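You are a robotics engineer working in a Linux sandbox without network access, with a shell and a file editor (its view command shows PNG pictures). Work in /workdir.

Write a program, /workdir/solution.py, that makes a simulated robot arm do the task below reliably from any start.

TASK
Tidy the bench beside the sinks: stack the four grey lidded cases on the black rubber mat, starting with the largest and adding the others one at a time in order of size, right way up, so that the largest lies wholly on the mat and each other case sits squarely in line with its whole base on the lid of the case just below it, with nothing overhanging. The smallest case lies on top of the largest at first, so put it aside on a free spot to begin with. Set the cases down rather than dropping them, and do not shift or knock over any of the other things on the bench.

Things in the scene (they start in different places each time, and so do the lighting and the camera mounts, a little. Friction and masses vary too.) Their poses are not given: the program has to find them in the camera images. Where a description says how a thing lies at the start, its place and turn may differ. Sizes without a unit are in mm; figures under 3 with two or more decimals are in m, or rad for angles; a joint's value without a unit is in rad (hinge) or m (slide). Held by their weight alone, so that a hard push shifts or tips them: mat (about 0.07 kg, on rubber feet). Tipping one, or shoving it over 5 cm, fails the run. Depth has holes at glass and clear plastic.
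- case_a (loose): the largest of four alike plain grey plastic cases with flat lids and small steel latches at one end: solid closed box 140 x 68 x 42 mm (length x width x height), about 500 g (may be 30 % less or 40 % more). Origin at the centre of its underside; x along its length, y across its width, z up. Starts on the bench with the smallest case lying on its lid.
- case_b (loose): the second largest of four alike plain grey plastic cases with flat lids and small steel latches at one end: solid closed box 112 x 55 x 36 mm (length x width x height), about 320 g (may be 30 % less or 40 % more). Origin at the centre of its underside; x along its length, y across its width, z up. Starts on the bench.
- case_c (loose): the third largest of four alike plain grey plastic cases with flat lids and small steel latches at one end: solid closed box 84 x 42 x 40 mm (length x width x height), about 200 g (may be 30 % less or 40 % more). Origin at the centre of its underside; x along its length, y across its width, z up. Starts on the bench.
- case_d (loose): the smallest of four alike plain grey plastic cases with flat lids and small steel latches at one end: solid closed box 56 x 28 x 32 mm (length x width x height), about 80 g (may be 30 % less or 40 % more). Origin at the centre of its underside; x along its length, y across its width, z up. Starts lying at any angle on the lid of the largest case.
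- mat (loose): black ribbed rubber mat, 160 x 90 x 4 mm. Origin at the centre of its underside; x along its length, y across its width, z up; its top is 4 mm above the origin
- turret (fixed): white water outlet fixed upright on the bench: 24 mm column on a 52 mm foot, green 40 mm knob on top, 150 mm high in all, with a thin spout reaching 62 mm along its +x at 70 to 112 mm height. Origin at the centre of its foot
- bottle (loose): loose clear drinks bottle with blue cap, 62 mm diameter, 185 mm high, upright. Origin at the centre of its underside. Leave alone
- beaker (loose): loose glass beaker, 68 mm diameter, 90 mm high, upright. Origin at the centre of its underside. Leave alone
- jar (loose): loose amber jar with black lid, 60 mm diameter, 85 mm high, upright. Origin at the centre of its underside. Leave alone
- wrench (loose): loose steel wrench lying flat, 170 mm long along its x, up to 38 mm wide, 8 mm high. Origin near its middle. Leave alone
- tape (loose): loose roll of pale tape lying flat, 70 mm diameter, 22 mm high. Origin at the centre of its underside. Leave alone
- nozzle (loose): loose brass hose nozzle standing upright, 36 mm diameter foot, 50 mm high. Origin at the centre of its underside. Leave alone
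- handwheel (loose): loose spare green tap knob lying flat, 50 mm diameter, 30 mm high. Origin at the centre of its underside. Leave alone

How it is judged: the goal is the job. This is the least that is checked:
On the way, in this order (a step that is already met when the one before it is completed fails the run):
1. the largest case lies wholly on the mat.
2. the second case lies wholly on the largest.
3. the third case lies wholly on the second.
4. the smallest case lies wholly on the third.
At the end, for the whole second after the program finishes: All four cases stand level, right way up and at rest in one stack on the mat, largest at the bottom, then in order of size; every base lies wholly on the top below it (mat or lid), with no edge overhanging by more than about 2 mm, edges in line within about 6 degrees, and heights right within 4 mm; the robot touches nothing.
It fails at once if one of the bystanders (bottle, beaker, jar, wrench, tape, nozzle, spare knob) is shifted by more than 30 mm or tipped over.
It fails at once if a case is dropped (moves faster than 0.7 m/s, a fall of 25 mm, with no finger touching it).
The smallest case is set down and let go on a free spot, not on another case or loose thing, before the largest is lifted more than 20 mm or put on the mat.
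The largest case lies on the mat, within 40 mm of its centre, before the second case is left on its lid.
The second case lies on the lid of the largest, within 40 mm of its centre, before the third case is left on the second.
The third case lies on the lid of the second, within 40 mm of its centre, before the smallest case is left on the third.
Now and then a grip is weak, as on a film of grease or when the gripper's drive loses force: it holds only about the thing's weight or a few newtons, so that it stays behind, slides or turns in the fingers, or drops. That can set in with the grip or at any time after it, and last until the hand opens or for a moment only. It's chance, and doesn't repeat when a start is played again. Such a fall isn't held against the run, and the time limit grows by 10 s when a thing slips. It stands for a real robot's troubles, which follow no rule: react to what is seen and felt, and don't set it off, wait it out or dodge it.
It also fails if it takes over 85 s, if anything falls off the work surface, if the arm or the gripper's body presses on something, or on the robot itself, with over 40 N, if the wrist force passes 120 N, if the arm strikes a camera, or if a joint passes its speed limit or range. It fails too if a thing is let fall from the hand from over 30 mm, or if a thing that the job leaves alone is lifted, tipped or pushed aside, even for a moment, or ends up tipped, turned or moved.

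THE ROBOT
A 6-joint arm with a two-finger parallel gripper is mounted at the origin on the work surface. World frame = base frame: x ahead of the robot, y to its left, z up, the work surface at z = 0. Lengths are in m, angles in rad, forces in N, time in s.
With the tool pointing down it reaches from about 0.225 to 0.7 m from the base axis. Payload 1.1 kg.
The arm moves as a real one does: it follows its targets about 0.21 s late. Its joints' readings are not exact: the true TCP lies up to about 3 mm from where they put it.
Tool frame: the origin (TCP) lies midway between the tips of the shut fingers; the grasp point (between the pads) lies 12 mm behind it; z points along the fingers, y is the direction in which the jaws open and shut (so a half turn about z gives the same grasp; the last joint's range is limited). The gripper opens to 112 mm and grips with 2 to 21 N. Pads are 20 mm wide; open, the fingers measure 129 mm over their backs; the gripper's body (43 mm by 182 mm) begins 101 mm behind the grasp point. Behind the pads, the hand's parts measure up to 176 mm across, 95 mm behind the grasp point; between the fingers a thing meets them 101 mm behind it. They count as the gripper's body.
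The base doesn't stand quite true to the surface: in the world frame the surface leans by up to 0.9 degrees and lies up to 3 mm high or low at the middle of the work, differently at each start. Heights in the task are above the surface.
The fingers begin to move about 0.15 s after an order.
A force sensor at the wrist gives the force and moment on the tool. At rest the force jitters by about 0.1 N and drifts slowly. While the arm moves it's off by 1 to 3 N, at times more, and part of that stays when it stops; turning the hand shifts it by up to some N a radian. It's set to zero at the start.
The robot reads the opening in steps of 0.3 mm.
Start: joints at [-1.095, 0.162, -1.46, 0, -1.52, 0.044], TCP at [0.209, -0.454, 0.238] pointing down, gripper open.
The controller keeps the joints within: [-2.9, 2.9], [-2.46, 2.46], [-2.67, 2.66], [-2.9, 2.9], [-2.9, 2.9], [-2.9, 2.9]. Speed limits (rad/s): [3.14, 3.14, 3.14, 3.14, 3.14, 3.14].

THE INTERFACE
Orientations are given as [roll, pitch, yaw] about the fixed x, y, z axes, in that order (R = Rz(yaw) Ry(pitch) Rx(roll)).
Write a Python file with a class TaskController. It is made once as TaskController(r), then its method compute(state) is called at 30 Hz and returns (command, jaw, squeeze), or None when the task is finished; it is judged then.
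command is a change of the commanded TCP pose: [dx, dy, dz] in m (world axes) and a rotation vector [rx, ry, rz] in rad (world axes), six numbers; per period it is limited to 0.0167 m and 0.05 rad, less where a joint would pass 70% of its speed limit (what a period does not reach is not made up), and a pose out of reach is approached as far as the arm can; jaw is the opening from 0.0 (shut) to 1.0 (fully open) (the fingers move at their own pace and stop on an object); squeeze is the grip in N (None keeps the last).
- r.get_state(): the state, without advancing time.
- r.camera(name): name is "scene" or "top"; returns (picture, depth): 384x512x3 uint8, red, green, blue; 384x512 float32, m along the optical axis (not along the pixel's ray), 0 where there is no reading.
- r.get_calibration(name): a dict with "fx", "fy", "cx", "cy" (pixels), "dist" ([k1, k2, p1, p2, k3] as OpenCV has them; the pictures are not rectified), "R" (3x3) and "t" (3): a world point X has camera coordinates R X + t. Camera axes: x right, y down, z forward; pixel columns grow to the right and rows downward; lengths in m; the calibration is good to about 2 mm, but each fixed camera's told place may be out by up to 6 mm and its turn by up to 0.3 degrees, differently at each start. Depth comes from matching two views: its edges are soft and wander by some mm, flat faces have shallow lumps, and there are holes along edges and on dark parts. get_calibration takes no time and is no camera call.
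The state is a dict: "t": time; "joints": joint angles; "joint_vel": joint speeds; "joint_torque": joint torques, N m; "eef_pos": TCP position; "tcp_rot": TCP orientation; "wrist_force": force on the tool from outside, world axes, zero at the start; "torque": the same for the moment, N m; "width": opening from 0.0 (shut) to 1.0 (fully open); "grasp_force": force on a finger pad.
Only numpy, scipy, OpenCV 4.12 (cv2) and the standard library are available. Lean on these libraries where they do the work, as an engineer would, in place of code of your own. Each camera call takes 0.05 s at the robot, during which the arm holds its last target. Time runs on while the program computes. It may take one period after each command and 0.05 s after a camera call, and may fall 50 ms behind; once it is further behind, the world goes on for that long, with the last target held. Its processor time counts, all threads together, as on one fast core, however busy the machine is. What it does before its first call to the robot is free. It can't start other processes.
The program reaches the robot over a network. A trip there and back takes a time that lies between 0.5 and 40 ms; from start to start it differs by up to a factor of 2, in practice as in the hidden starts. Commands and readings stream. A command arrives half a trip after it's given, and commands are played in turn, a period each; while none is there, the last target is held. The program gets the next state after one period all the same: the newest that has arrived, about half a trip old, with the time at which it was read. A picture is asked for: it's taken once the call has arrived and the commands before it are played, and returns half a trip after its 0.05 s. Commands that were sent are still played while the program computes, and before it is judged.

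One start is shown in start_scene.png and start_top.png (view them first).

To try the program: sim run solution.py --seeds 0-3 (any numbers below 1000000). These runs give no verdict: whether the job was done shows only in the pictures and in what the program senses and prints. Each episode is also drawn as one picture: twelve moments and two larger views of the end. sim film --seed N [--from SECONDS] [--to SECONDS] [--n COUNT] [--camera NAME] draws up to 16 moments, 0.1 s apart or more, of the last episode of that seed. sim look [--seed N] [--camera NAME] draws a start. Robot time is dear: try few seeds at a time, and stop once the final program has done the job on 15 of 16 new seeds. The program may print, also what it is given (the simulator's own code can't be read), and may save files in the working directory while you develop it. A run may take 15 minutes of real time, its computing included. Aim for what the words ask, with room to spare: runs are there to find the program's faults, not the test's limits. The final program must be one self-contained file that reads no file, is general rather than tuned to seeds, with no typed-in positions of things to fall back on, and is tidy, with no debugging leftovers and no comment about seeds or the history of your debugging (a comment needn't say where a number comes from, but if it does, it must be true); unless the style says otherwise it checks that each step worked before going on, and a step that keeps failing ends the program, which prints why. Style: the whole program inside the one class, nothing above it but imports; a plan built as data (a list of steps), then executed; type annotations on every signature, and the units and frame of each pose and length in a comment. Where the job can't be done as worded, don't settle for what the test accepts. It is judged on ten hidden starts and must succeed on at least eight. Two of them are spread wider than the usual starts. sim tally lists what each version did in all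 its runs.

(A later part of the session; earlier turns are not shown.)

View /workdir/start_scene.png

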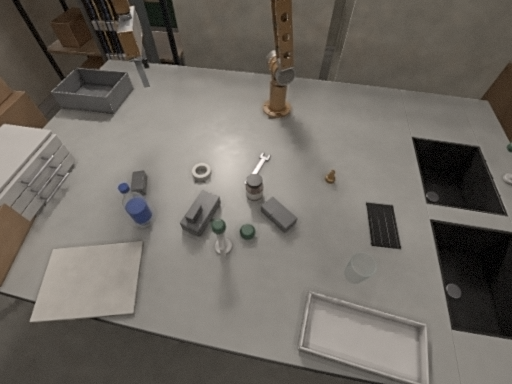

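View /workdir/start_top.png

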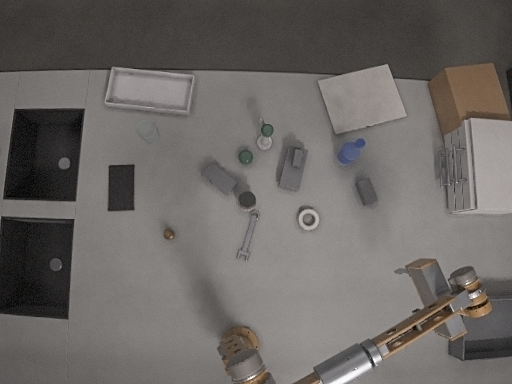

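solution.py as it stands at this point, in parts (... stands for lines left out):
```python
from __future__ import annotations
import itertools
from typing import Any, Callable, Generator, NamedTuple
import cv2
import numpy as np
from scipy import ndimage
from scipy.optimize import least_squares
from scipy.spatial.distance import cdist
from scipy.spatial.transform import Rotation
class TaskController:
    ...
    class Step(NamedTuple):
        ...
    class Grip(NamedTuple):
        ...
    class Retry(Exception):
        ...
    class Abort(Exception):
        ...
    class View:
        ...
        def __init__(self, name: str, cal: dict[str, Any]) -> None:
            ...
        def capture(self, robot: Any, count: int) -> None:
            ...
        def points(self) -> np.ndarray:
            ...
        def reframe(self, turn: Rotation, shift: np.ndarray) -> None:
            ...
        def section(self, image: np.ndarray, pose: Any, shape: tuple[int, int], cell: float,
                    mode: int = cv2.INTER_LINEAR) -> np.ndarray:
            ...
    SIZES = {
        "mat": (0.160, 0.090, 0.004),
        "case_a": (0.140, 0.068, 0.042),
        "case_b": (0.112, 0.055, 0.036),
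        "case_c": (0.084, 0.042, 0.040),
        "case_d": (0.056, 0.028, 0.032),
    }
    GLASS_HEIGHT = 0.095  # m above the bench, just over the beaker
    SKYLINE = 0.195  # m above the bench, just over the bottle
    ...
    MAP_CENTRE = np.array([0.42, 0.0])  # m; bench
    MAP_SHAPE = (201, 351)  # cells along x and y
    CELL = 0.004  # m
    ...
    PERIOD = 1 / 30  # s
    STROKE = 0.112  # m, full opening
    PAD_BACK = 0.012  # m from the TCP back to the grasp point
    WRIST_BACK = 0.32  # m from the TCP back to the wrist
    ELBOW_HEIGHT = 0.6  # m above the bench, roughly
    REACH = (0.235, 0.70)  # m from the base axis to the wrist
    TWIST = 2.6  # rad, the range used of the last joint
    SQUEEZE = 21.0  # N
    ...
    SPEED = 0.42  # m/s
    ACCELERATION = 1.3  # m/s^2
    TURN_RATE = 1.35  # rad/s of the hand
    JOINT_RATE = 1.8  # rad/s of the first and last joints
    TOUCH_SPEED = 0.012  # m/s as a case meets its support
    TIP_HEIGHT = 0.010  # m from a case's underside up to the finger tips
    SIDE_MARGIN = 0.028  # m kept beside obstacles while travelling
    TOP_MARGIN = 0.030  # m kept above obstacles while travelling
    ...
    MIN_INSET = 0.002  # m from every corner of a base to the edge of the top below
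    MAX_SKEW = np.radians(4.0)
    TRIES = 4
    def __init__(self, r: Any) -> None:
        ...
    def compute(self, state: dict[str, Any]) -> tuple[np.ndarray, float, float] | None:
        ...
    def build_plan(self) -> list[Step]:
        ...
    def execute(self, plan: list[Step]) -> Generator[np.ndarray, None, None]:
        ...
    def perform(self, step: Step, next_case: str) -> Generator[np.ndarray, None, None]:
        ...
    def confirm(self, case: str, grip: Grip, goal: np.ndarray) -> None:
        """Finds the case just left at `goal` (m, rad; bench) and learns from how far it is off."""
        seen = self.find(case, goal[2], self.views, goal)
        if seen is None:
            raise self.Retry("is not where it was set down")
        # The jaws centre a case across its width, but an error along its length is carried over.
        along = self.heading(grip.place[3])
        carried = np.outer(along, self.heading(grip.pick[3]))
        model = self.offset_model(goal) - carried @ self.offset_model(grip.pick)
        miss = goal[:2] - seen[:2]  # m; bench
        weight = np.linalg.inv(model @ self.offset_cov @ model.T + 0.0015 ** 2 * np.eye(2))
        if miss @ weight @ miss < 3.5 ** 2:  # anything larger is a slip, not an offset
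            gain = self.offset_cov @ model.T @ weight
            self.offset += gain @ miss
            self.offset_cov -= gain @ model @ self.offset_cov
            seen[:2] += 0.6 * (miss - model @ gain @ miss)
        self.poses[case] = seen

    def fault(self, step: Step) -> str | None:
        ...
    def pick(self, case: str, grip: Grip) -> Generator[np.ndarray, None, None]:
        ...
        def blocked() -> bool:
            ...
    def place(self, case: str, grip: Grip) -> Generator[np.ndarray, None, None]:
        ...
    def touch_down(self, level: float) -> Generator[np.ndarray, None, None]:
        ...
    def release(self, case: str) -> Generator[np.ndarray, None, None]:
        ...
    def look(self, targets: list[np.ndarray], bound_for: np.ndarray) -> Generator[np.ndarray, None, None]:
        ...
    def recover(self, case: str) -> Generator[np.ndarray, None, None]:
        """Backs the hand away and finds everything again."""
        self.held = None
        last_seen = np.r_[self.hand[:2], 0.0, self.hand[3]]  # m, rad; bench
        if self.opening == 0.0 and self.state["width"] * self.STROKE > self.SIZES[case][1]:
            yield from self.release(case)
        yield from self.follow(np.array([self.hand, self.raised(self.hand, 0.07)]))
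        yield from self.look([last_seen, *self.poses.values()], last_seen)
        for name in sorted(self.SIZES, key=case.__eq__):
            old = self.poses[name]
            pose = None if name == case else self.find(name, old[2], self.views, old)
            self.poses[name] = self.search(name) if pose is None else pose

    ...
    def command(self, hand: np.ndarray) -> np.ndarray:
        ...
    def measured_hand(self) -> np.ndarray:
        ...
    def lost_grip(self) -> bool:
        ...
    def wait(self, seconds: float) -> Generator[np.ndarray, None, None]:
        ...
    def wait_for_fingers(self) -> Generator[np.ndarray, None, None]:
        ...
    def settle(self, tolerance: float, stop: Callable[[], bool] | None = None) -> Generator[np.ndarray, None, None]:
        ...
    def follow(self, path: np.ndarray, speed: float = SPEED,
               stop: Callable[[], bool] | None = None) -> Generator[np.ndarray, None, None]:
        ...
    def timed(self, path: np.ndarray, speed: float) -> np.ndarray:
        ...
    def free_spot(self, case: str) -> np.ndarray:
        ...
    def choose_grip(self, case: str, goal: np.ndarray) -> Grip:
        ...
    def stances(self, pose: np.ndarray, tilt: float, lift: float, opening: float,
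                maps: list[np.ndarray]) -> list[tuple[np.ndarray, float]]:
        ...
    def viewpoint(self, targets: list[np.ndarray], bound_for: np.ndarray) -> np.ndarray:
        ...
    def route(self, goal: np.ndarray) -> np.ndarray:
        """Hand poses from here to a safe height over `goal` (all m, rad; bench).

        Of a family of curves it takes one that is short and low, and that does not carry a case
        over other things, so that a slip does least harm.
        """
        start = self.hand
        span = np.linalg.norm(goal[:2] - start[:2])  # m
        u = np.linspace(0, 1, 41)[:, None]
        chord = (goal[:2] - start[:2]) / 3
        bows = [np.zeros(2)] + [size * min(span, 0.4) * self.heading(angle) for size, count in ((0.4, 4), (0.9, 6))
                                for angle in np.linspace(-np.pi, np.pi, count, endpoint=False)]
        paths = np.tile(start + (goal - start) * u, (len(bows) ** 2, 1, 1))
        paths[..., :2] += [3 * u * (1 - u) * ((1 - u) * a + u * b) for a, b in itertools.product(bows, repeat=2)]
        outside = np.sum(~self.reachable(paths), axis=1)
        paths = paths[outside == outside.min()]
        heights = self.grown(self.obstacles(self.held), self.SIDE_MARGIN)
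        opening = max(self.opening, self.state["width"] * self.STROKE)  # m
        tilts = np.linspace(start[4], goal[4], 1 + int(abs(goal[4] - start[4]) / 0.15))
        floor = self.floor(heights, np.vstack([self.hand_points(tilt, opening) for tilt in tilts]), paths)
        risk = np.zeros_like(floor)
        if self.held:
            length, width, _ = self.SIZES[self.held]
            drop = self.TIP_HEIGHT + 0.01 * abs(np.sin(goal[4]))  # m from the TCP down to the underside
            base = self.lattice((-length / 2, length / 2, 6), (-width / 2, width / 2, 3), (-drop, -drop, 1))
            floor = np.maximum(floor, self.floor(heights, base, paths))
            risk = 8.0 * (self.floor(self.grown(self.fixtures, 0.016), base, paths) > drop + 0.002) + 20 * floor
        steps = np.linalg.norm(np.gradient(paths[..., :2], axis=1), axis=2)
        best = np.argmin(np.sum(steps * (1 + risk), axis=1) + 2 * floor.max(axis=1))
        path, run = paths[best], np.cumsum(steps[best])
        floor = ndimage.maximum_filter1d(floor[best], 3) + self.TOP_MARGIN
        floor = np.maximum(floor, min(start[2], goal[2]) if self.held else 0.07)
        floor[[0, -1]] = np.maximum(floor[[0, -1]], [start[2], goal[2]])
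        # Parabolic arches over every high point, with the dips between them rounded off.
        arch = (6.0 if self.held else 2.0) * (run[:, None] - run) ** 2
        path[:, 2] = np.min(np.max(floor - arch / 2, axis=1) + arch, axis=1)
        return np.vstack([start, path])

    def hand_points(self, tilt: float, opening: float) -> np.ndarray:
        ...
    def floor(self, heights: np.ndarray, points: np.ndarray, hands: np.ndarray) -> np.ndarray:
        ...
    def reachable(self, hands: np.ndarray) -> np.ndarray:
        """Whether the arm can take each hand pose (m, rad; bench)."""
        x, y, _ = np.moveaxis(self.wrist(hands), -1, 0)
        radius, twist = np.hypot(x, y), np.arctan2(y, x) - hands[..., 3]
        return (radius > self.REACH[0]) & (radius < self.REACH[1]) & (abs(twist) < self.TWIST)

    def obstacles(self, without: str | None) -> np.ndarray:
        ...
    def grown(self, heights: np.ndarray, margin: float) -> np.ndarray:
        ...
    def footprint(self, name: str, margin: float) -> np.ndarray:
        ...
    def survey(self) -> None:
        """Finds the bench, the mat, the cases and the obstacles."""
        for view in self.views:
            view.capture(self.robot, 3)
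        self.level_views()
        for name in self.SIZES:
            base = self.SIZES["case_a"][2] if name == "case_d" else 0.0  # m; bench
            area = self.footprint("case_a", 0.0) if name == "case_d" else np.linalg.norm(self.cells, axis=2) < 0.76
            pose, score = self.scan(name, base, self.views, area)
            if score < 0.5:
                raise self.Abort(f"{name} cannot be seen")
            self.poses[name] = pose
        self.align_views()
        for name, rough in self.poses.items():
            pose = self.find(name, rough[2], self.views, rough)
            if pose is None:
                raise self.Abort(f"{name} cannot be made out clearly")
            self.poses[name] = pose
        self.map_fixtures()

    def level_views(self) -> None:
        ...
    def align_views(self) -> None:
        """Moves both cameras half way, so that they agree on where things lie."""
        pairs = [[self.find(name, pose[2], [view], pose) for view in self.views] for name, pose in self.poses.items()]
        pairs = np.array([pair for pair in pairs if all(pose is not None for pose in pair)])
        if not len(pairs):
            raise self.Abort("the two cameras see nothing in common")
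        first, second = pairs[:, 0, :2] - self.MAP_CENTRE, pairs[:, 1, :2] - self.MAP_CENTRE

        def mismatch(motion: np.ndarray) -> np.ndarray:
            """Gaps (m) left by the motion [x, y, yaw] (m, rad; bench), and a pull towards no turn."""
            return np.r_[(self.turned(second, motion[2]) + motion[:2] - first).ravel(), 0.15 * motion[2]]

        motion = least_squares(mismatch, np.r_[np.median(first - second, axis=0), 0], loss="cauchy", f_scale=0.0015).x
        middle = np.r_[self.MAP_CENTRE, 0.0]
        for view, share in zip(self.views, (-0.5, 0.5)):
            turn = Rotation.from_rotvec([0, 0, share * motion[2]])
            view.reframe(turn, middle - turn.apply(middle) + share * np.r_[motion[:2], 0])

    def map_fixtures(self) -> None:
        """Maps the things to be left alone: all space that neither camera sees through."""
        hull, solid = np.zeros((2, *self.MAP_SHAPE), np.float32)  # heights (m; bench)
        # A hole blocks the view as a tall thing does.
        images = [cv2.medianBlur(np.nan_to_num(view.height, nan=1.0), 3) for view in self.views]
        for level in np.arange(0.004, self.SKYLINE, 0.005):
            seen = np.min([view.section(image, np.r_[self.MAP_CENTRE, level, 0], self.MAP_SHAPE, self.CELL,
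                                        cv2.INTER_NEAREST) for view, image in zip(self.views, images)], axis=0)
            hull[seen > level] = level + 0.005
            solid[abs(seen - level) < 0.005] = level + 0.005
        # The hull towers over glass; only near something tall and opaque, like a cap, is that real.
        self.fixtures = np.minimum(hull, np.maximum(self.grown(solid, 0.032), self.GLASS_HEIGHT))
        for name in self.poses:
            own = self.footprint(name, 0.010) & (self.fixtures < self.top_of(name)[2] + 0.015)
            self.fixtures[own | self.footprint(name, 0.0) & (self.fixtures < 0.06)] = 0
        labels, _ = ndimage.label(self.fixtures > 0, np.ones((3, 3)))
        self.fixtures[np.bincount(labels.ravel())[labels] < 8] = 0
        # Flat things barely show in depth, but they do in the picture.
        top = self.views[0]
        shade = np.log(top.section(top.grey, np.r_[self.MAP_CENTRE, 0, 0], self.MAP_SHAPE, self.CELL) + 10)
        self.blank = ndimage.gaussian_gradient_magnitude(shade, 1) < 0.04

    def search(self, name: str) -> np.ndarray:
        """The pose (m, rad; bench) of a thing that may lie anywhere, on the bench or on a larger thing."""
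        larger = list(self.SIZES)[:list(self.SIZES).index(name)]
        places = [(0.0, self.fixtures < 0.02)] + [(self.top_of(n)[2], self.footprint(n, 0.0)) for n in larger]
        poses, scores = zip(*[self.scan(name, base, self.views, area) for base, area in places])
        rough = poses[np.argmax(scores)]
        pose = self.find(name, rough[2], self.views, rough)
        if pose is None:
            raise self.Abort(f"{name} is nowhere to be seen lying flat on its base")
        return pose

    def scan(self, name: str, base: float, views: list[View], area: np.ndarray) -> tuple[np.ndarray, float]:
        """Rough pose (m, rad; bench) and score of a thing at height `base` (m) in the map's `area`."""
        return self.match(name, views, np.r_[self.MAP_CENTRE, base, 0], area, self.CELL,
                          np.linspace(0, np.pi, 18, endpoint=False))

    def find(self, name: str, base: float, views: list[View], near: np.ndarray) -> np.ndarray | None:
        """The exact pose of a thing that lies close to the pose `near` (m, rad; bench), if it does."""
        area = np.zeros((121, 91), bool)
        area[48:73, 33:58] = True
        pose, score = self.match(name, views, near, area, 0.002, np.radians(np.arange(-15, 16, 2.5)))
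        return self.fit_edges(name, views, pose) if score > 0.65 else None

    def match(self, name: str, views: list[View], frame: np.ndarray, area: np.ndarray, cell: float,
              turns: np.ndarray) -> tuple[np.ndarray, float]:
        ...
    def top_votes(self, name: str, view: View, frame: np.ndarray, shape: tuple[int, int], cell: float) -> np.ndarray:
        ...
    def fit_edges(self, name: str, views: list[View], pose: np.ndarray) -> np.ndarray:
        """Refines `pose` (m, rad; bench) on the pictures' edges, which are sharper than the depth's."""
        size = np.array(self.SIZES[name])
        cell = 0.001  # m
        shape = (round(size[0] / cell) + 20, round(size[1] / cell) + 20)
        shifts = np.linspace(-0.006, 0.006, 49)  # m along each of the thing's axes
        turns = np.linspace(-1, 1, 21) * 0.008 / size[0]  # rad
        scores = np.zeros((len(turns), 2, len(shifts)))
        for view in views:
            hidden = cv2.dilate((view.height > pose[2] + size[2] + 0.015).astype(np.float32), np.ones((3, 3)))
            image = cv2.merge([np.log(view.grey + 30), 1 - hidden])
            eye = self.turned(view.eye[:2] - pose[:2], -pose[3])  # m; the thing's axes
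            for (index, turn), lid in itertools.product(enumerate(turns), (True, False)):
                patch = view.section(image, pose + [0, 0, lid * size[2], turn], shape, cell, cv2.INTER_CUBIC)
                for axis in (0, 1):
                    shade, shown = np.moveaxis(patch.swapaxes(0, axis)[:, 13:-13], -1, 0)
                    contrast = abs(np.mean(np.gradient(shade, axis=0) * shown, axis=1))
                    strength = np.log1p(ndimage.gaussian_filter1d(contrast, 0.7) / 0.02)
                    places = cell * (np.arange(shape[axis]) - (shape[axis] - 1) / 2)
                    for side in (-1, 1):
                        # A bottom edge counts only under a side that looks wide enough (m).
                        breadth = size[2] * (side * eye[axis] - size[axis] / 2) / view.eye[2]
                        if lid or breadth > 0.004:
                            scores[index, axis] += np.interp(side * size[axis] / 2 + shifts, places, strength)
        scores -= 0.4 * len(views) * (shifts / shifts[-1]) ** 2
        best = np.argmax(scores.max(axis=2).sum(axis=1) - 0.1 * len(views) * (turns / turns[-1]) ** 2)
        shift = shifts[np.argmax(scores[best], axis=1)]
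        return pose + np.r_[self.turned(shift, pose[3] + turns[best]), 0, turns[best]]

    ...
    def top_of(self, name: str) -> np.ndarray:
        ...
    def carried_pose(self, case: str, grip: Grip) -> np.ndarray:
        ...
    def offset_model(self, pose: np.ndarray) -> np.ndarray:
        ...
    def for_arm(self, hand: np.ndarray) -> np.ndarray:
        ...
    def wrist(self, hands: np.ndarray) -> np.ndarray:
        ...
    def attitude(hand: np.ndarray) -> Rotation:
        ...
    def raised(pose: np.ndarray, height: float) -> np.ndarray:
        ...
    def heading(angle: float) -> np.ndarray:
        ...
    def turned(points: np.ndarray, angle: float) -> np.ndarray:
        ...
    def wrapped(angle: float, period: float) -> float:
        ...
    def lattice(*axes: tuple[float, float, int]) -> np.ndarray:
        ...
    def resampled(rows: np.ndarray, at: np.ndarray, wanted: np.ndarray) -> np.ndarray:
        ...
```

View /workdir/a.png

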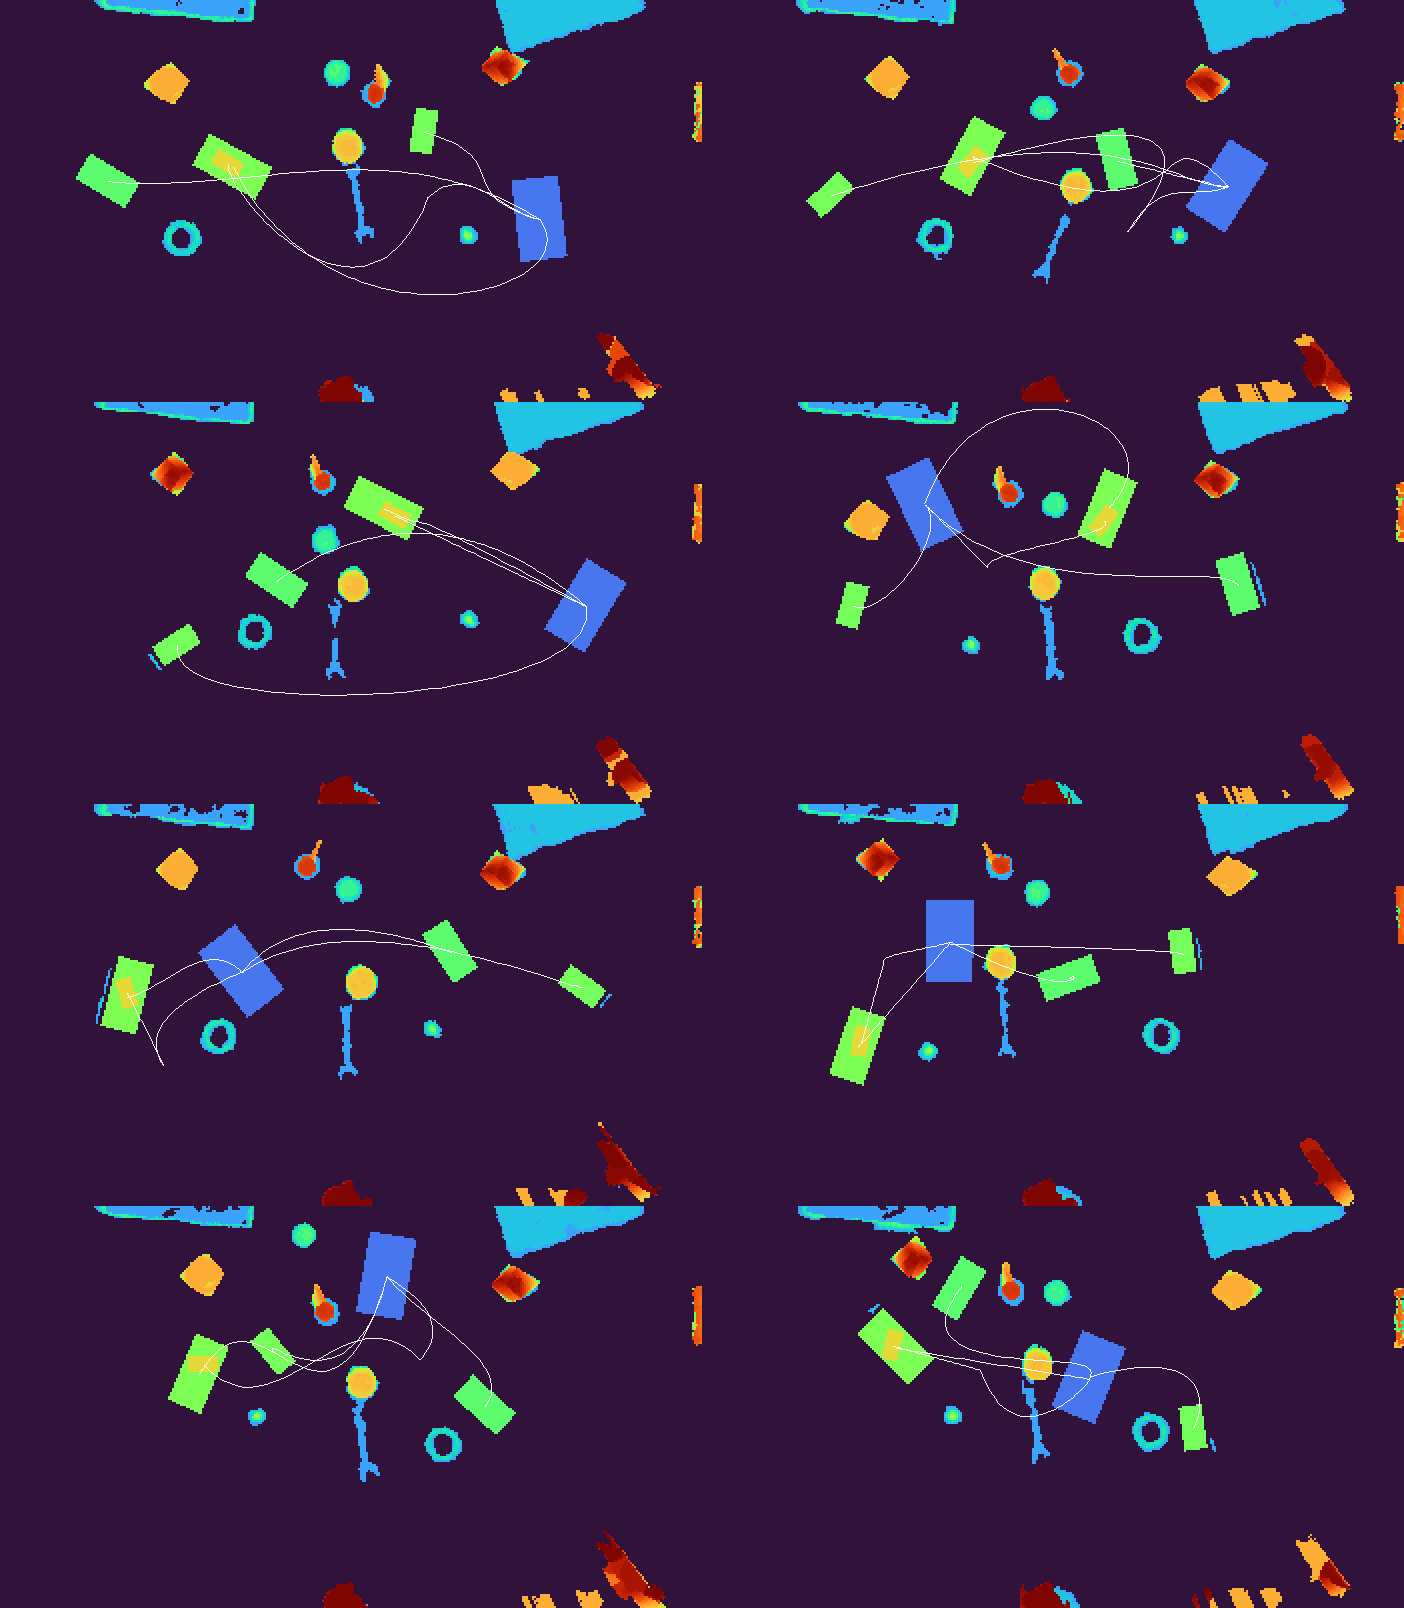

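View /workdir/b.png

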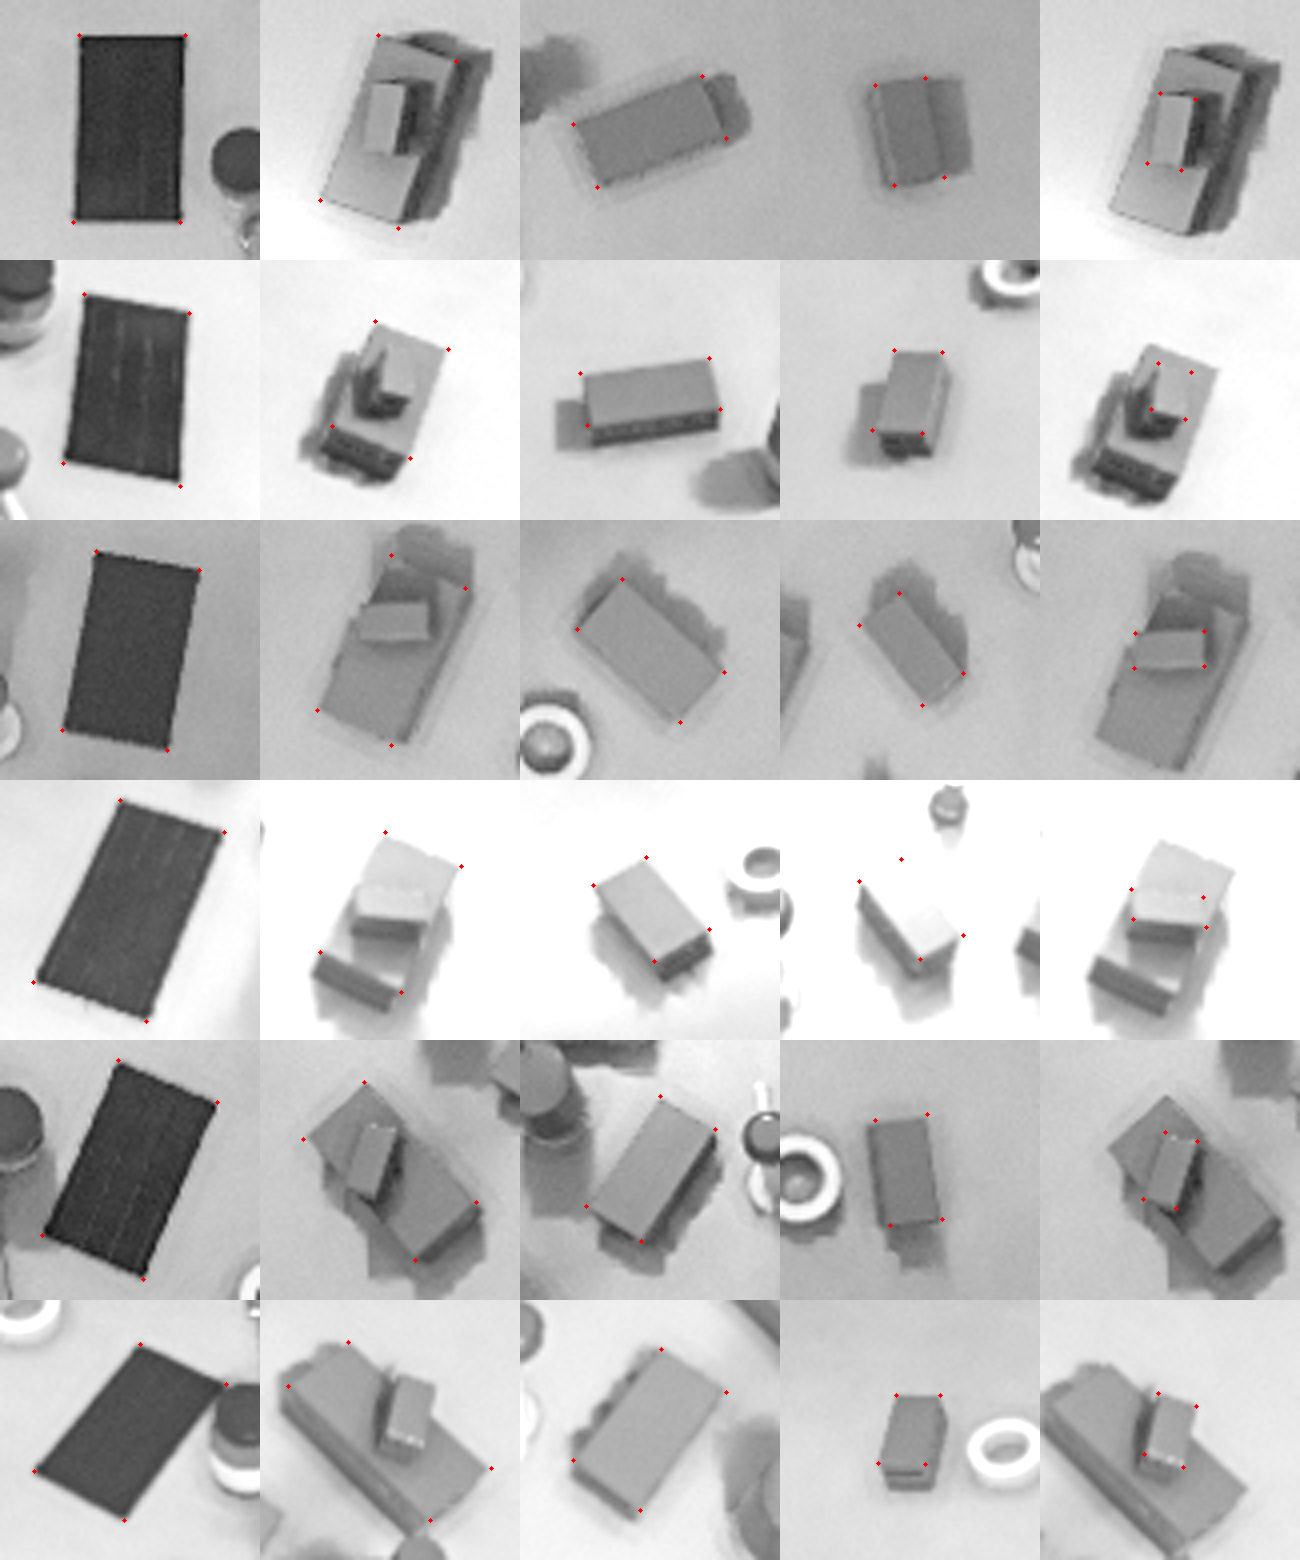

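```bash
cd /workdir; cat > ed.py <<'E'
def rep(*pairs):
    s=open('solution.py').read()
    for a,b in zip(pairs[::2],pairs[1::2]):
        assert s.count(a)==1,(s.count(a),a)
        s=s.replace(a,b)
    open('solution.py','w').write(s)
E
python3 - <<'E'
from ed import rep
rep('''                    places = cell * (np.arange(shape[axis]) - (shape[axis] - 1) / 2)
''','',
'''                            scores[index, axis] += np.interp(side * size[axis] / 2 + shifts, places, strength)
''','''                            rows = (side * size[axis] / 2 + shifts) / cell + (shape[axis] - 1) / 2
                            scores[index, axis] += ndimage.map_coordinates(strength, [rows])
''',
'''        for name in self.poses:
            own = self.footprint(name, 0.010) & (self.fixtures < self.top_of(name)[2] + 0.015)
            self.fixtures[own | self.footprint(name, 0.0) & (self.fixtures < 0.06)] = 0
        labels, _ = ndimage.label(self.fixtures > 0, np.ones((3, 3)))
        self.fixtures[np.bincount(labels.ravel())[labels] < 8] = 0
''','''        doubtful = np.zeros(self.MAP_SHAPE, bool)  # low cells that may only be hidden behind a case
        for name in self.poses:
            own = self.footprint(name, 0.010) & (self.fixtures < self.top_of(name)[2] + 0.015)
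            self.fixtures[own | self.footprint(name, 0.0)] = 0
            doubtful |= self.footprint(name, 0.03) & (self.fixtures < self.top_of(name)[2] + 0.006)
        labels, _ = ndimage.label(self.fixtures > 0, np.ones((3, 3)))
        self.fixtures[np.bincount(labels.ravel(), ~doubtful.ravel())[labels] < 8] = 0
''',
'''        return (radius > self.REACH[0]) & (radius < self.REACH[1]) & (abs(twist) < self.TWIST)''',
'''        farthest = np.maximum(radius, np.hypot(hands[..., 0], hands[..., 1]))
        return (radius > self.REACH[0]) & (farthest < self.REACH[1]) & (abs(twist) < self.TWIST)''',
'((0.4, 4), (0.9, 6))','((0.45, 8), (1.0, 10))',
'risk = 8.0 *','risk = 25 *',
'def find(self, name: str, base: float, views','def find(self, name: str, views',
'self.find(case, goal[2], ','self.find(case, ','self.find(name, old[2], ','self.find(name, ','self.find(name, pose[2], ','self.find(name, ')
s=open('solution.py').read().replace('self.find(name, rough[2], ','self.find(name, ');open('solution.py','w').write(s)
E
cat > wrap.txt <<'E'

import pickle
Base=TaskController
class TaskController(Base):
    def __init__(s,r):
        s.log=[];s.pics=[];s.ev=[]
        class R:
            get_state=r.get_state;get_calibration=r.get_calibration
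            @staticmethod
            def camera(n):
                x=r.camera(n);s.pics.append((s.state['t'],n,x));return x
        s.cal={n:r.get_calibration(n) for n in('top','scene')}
        np.set_printoptions(precision=1,suppress=True,linewidth=200)
        Base.__init__(s,R)
        s.fn='data/r%d.pkl'%int(abs(s.cal['top']['t'][0])*1e7);print(s.fn)
    def dump(s):
        pickle.dump(dict(log=s.log,pics=s.pics,cal=s.cal,poses=s.poses,ev=s.ev),open(s.fn,'wb'))
    def compute(s,st):
        c=Base.compute(s,st);s.log.append((st,s.hand.copy(),s.measured_hand(),s.opening,s.held))
        if c is None: s.dump()
        return c
    def choose_grip(s,case,goal):
        g=Base.choose_grip(s,case,goal);s.t0=s.state['t'];s.note=' tilt %.1f'%g.pick[4];return g
    def recover(s,case):
        s.dump()
        yield from Base.recover(s,case)
        print('   refound',s.poses[case]*[1e3,1e3,1e3,57.3]);s.dump()
    def touch_down(s,level):
        s.i0=len(s.log);s.note+=' w%+.1f'%(s.state['width']*112-s.SIZES[s.held][1]*1e3)
        yield from Base.touch_down(s,level)
        s.note+=' dz%+.1f'%((s.hand[2]-level)*1e3)
    def confirm(s,case,grip,goal):
        p=s.find(case,s.views,goal);Base.confirm(s,case,grip,goal);s.ev.append((s.state['t'],case,p))
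        print('%.1f'%s.state['t'],case[-1],s.note,'F%.0f'%max(l[0]['wrist_force'][2] for l in s.log[s.i0:]),'miss',np.r_[s.turned(p[:2]-goal[:2],-goal[3])*1e3,(p[3]-goal[3])*57.3],'sc %.2f'%s.sc,'off',s.offset[[0,3]]*1e3)
    def match(s,*a):
        r=Base.match(s,*a);s.sc=r[1];return r
E
python3 - <<'E'
import numpy as np,pickle
from scipy.optimize import least_squares
from scipy.spatial.transform import Rotation as Ro
log,pics,cal=pickle.load(open('probe.pkl','rb'))
q=np.array([l[0]['joints'] for l in log]);p=np.array([l[0]['eef_pos'] for l in log]);Z=Ro.from_euler('xyz',[l[0]['tcp_rot'] for l in log]).as_matrix()[:,:,2]
def f(x):
    a=q[:,1];b=a-q[:,2];c,s=np.cos(q[:,0]),np.sin(q[:,0])
    r=x[1]*np.sin(a)+x[2]*np.sin(b)+x[4]; z=x[0]+x[1]*np.cos(a)+x[2]*np.cos(b)
    return (np.c_[r*c-x[5]*s,r*s+x[5]*c,z]+x[3]*Z-p).ravel()
r=least_squares(f,[.2,.4,.4,.32,0,0]);print(r.x,r.fun.std())
E
cat solution.py wrap.txt > dev.py; sim run dev.py --seeds 0-1
```

```text
[ 0.20055524  0.38372793  0.44021532  0.31628906 -0.00169063 -0.02161745] 0.002055489912801541
seed 0: ran (55.29 s, 1.76 s of it while the program computed)
  peaks (forces smoothed over 0.04 s; joint_speed as a share of its limit): {'wrist_N': 7.27, 'joint_speed': 0.57}
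  printed:
    data/r74746.pkl
    5.9 s: case_d slipped out of the fingers
       refound [493.2 246.6  42.   58.2]
    7.4 s: case_d is not on a free spot
    18.5 d  tilt 0.0 w+0.1 dz+2.8 F5 miss [ 7.  -0.3 -0.8] sc 0.81 off [ 4.1 -1.6]
    28.3 a  tilt 0.0 w+0.1 dz+2.1 F2 miss [ 1.  -3.5  0. ] sc 0.90 off [ 4.  -0.3]
    37.2 b  tilt 0.0 w+0.0 dz+2.6 F3 miss [-4.2  2.3  0. ] sc 0.87 off [ 4.3 -1.3]
    45.5 c  tilt 0.0 w-0.0 dz+0.9 F2 miss [-2.2 -3.3  0.5] sc 0.84 off [ 3.9 -0.2]
    53.6 d  tilt 0.0 w+0.1 dz+1.3 F4 miss [1.2 1.8 0.9] sc 0.81 off [ 4.1 -0.7]
    done: the four cases are stacked on the mat after 53.6 s
seed 1: ran (51.52 s, 1.31 s of it while the program computed)
  peaks (forces smoothed over 0.04 s; joint_speed as a share of its limit): {'wrist_N': 12.5, 'joint_speed': 0.51}
  printed:
    data/r121539.pkl
    12.8 d  tilt 0.0 w+0.1 dz+3.8 F5 miss [ 0.8 -5.2  0.9] sc 0.82 off [ 1.5 -4.2]
    21.3 a  tilt 0.0 w+0.1 dz+4.0 F6 miss [-2.   2.7 -0.3] sc 0.86 off [ 1.6 -3.2]
    30.6 b  tilt 0.2 w+0.0 dz+1.2 F2 miss [-0.5  1.   0. ] sc 0.86 off [ 1.7 -2.8]
    41.6 c  tilt 0.0 w+0.3 dz+2.7 F4 miss [ 2.5  1.3 -0.5] sc 0.85 off [ 2. -2.]
    49.8 d  tilt 0.0 w+0.1 dz+4.0 F13 miss [-1.2 -0.5  0.9] sc 0.77 off [ 2.  -1.5]
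    done: the four cases are stacked on the mat after 49.8 s
seed 0 drawn, picture: /workdir/pics/film_11_0.png
seed 1 drawn, picture: /workdir/pics/film_11_1.png
2 run
```

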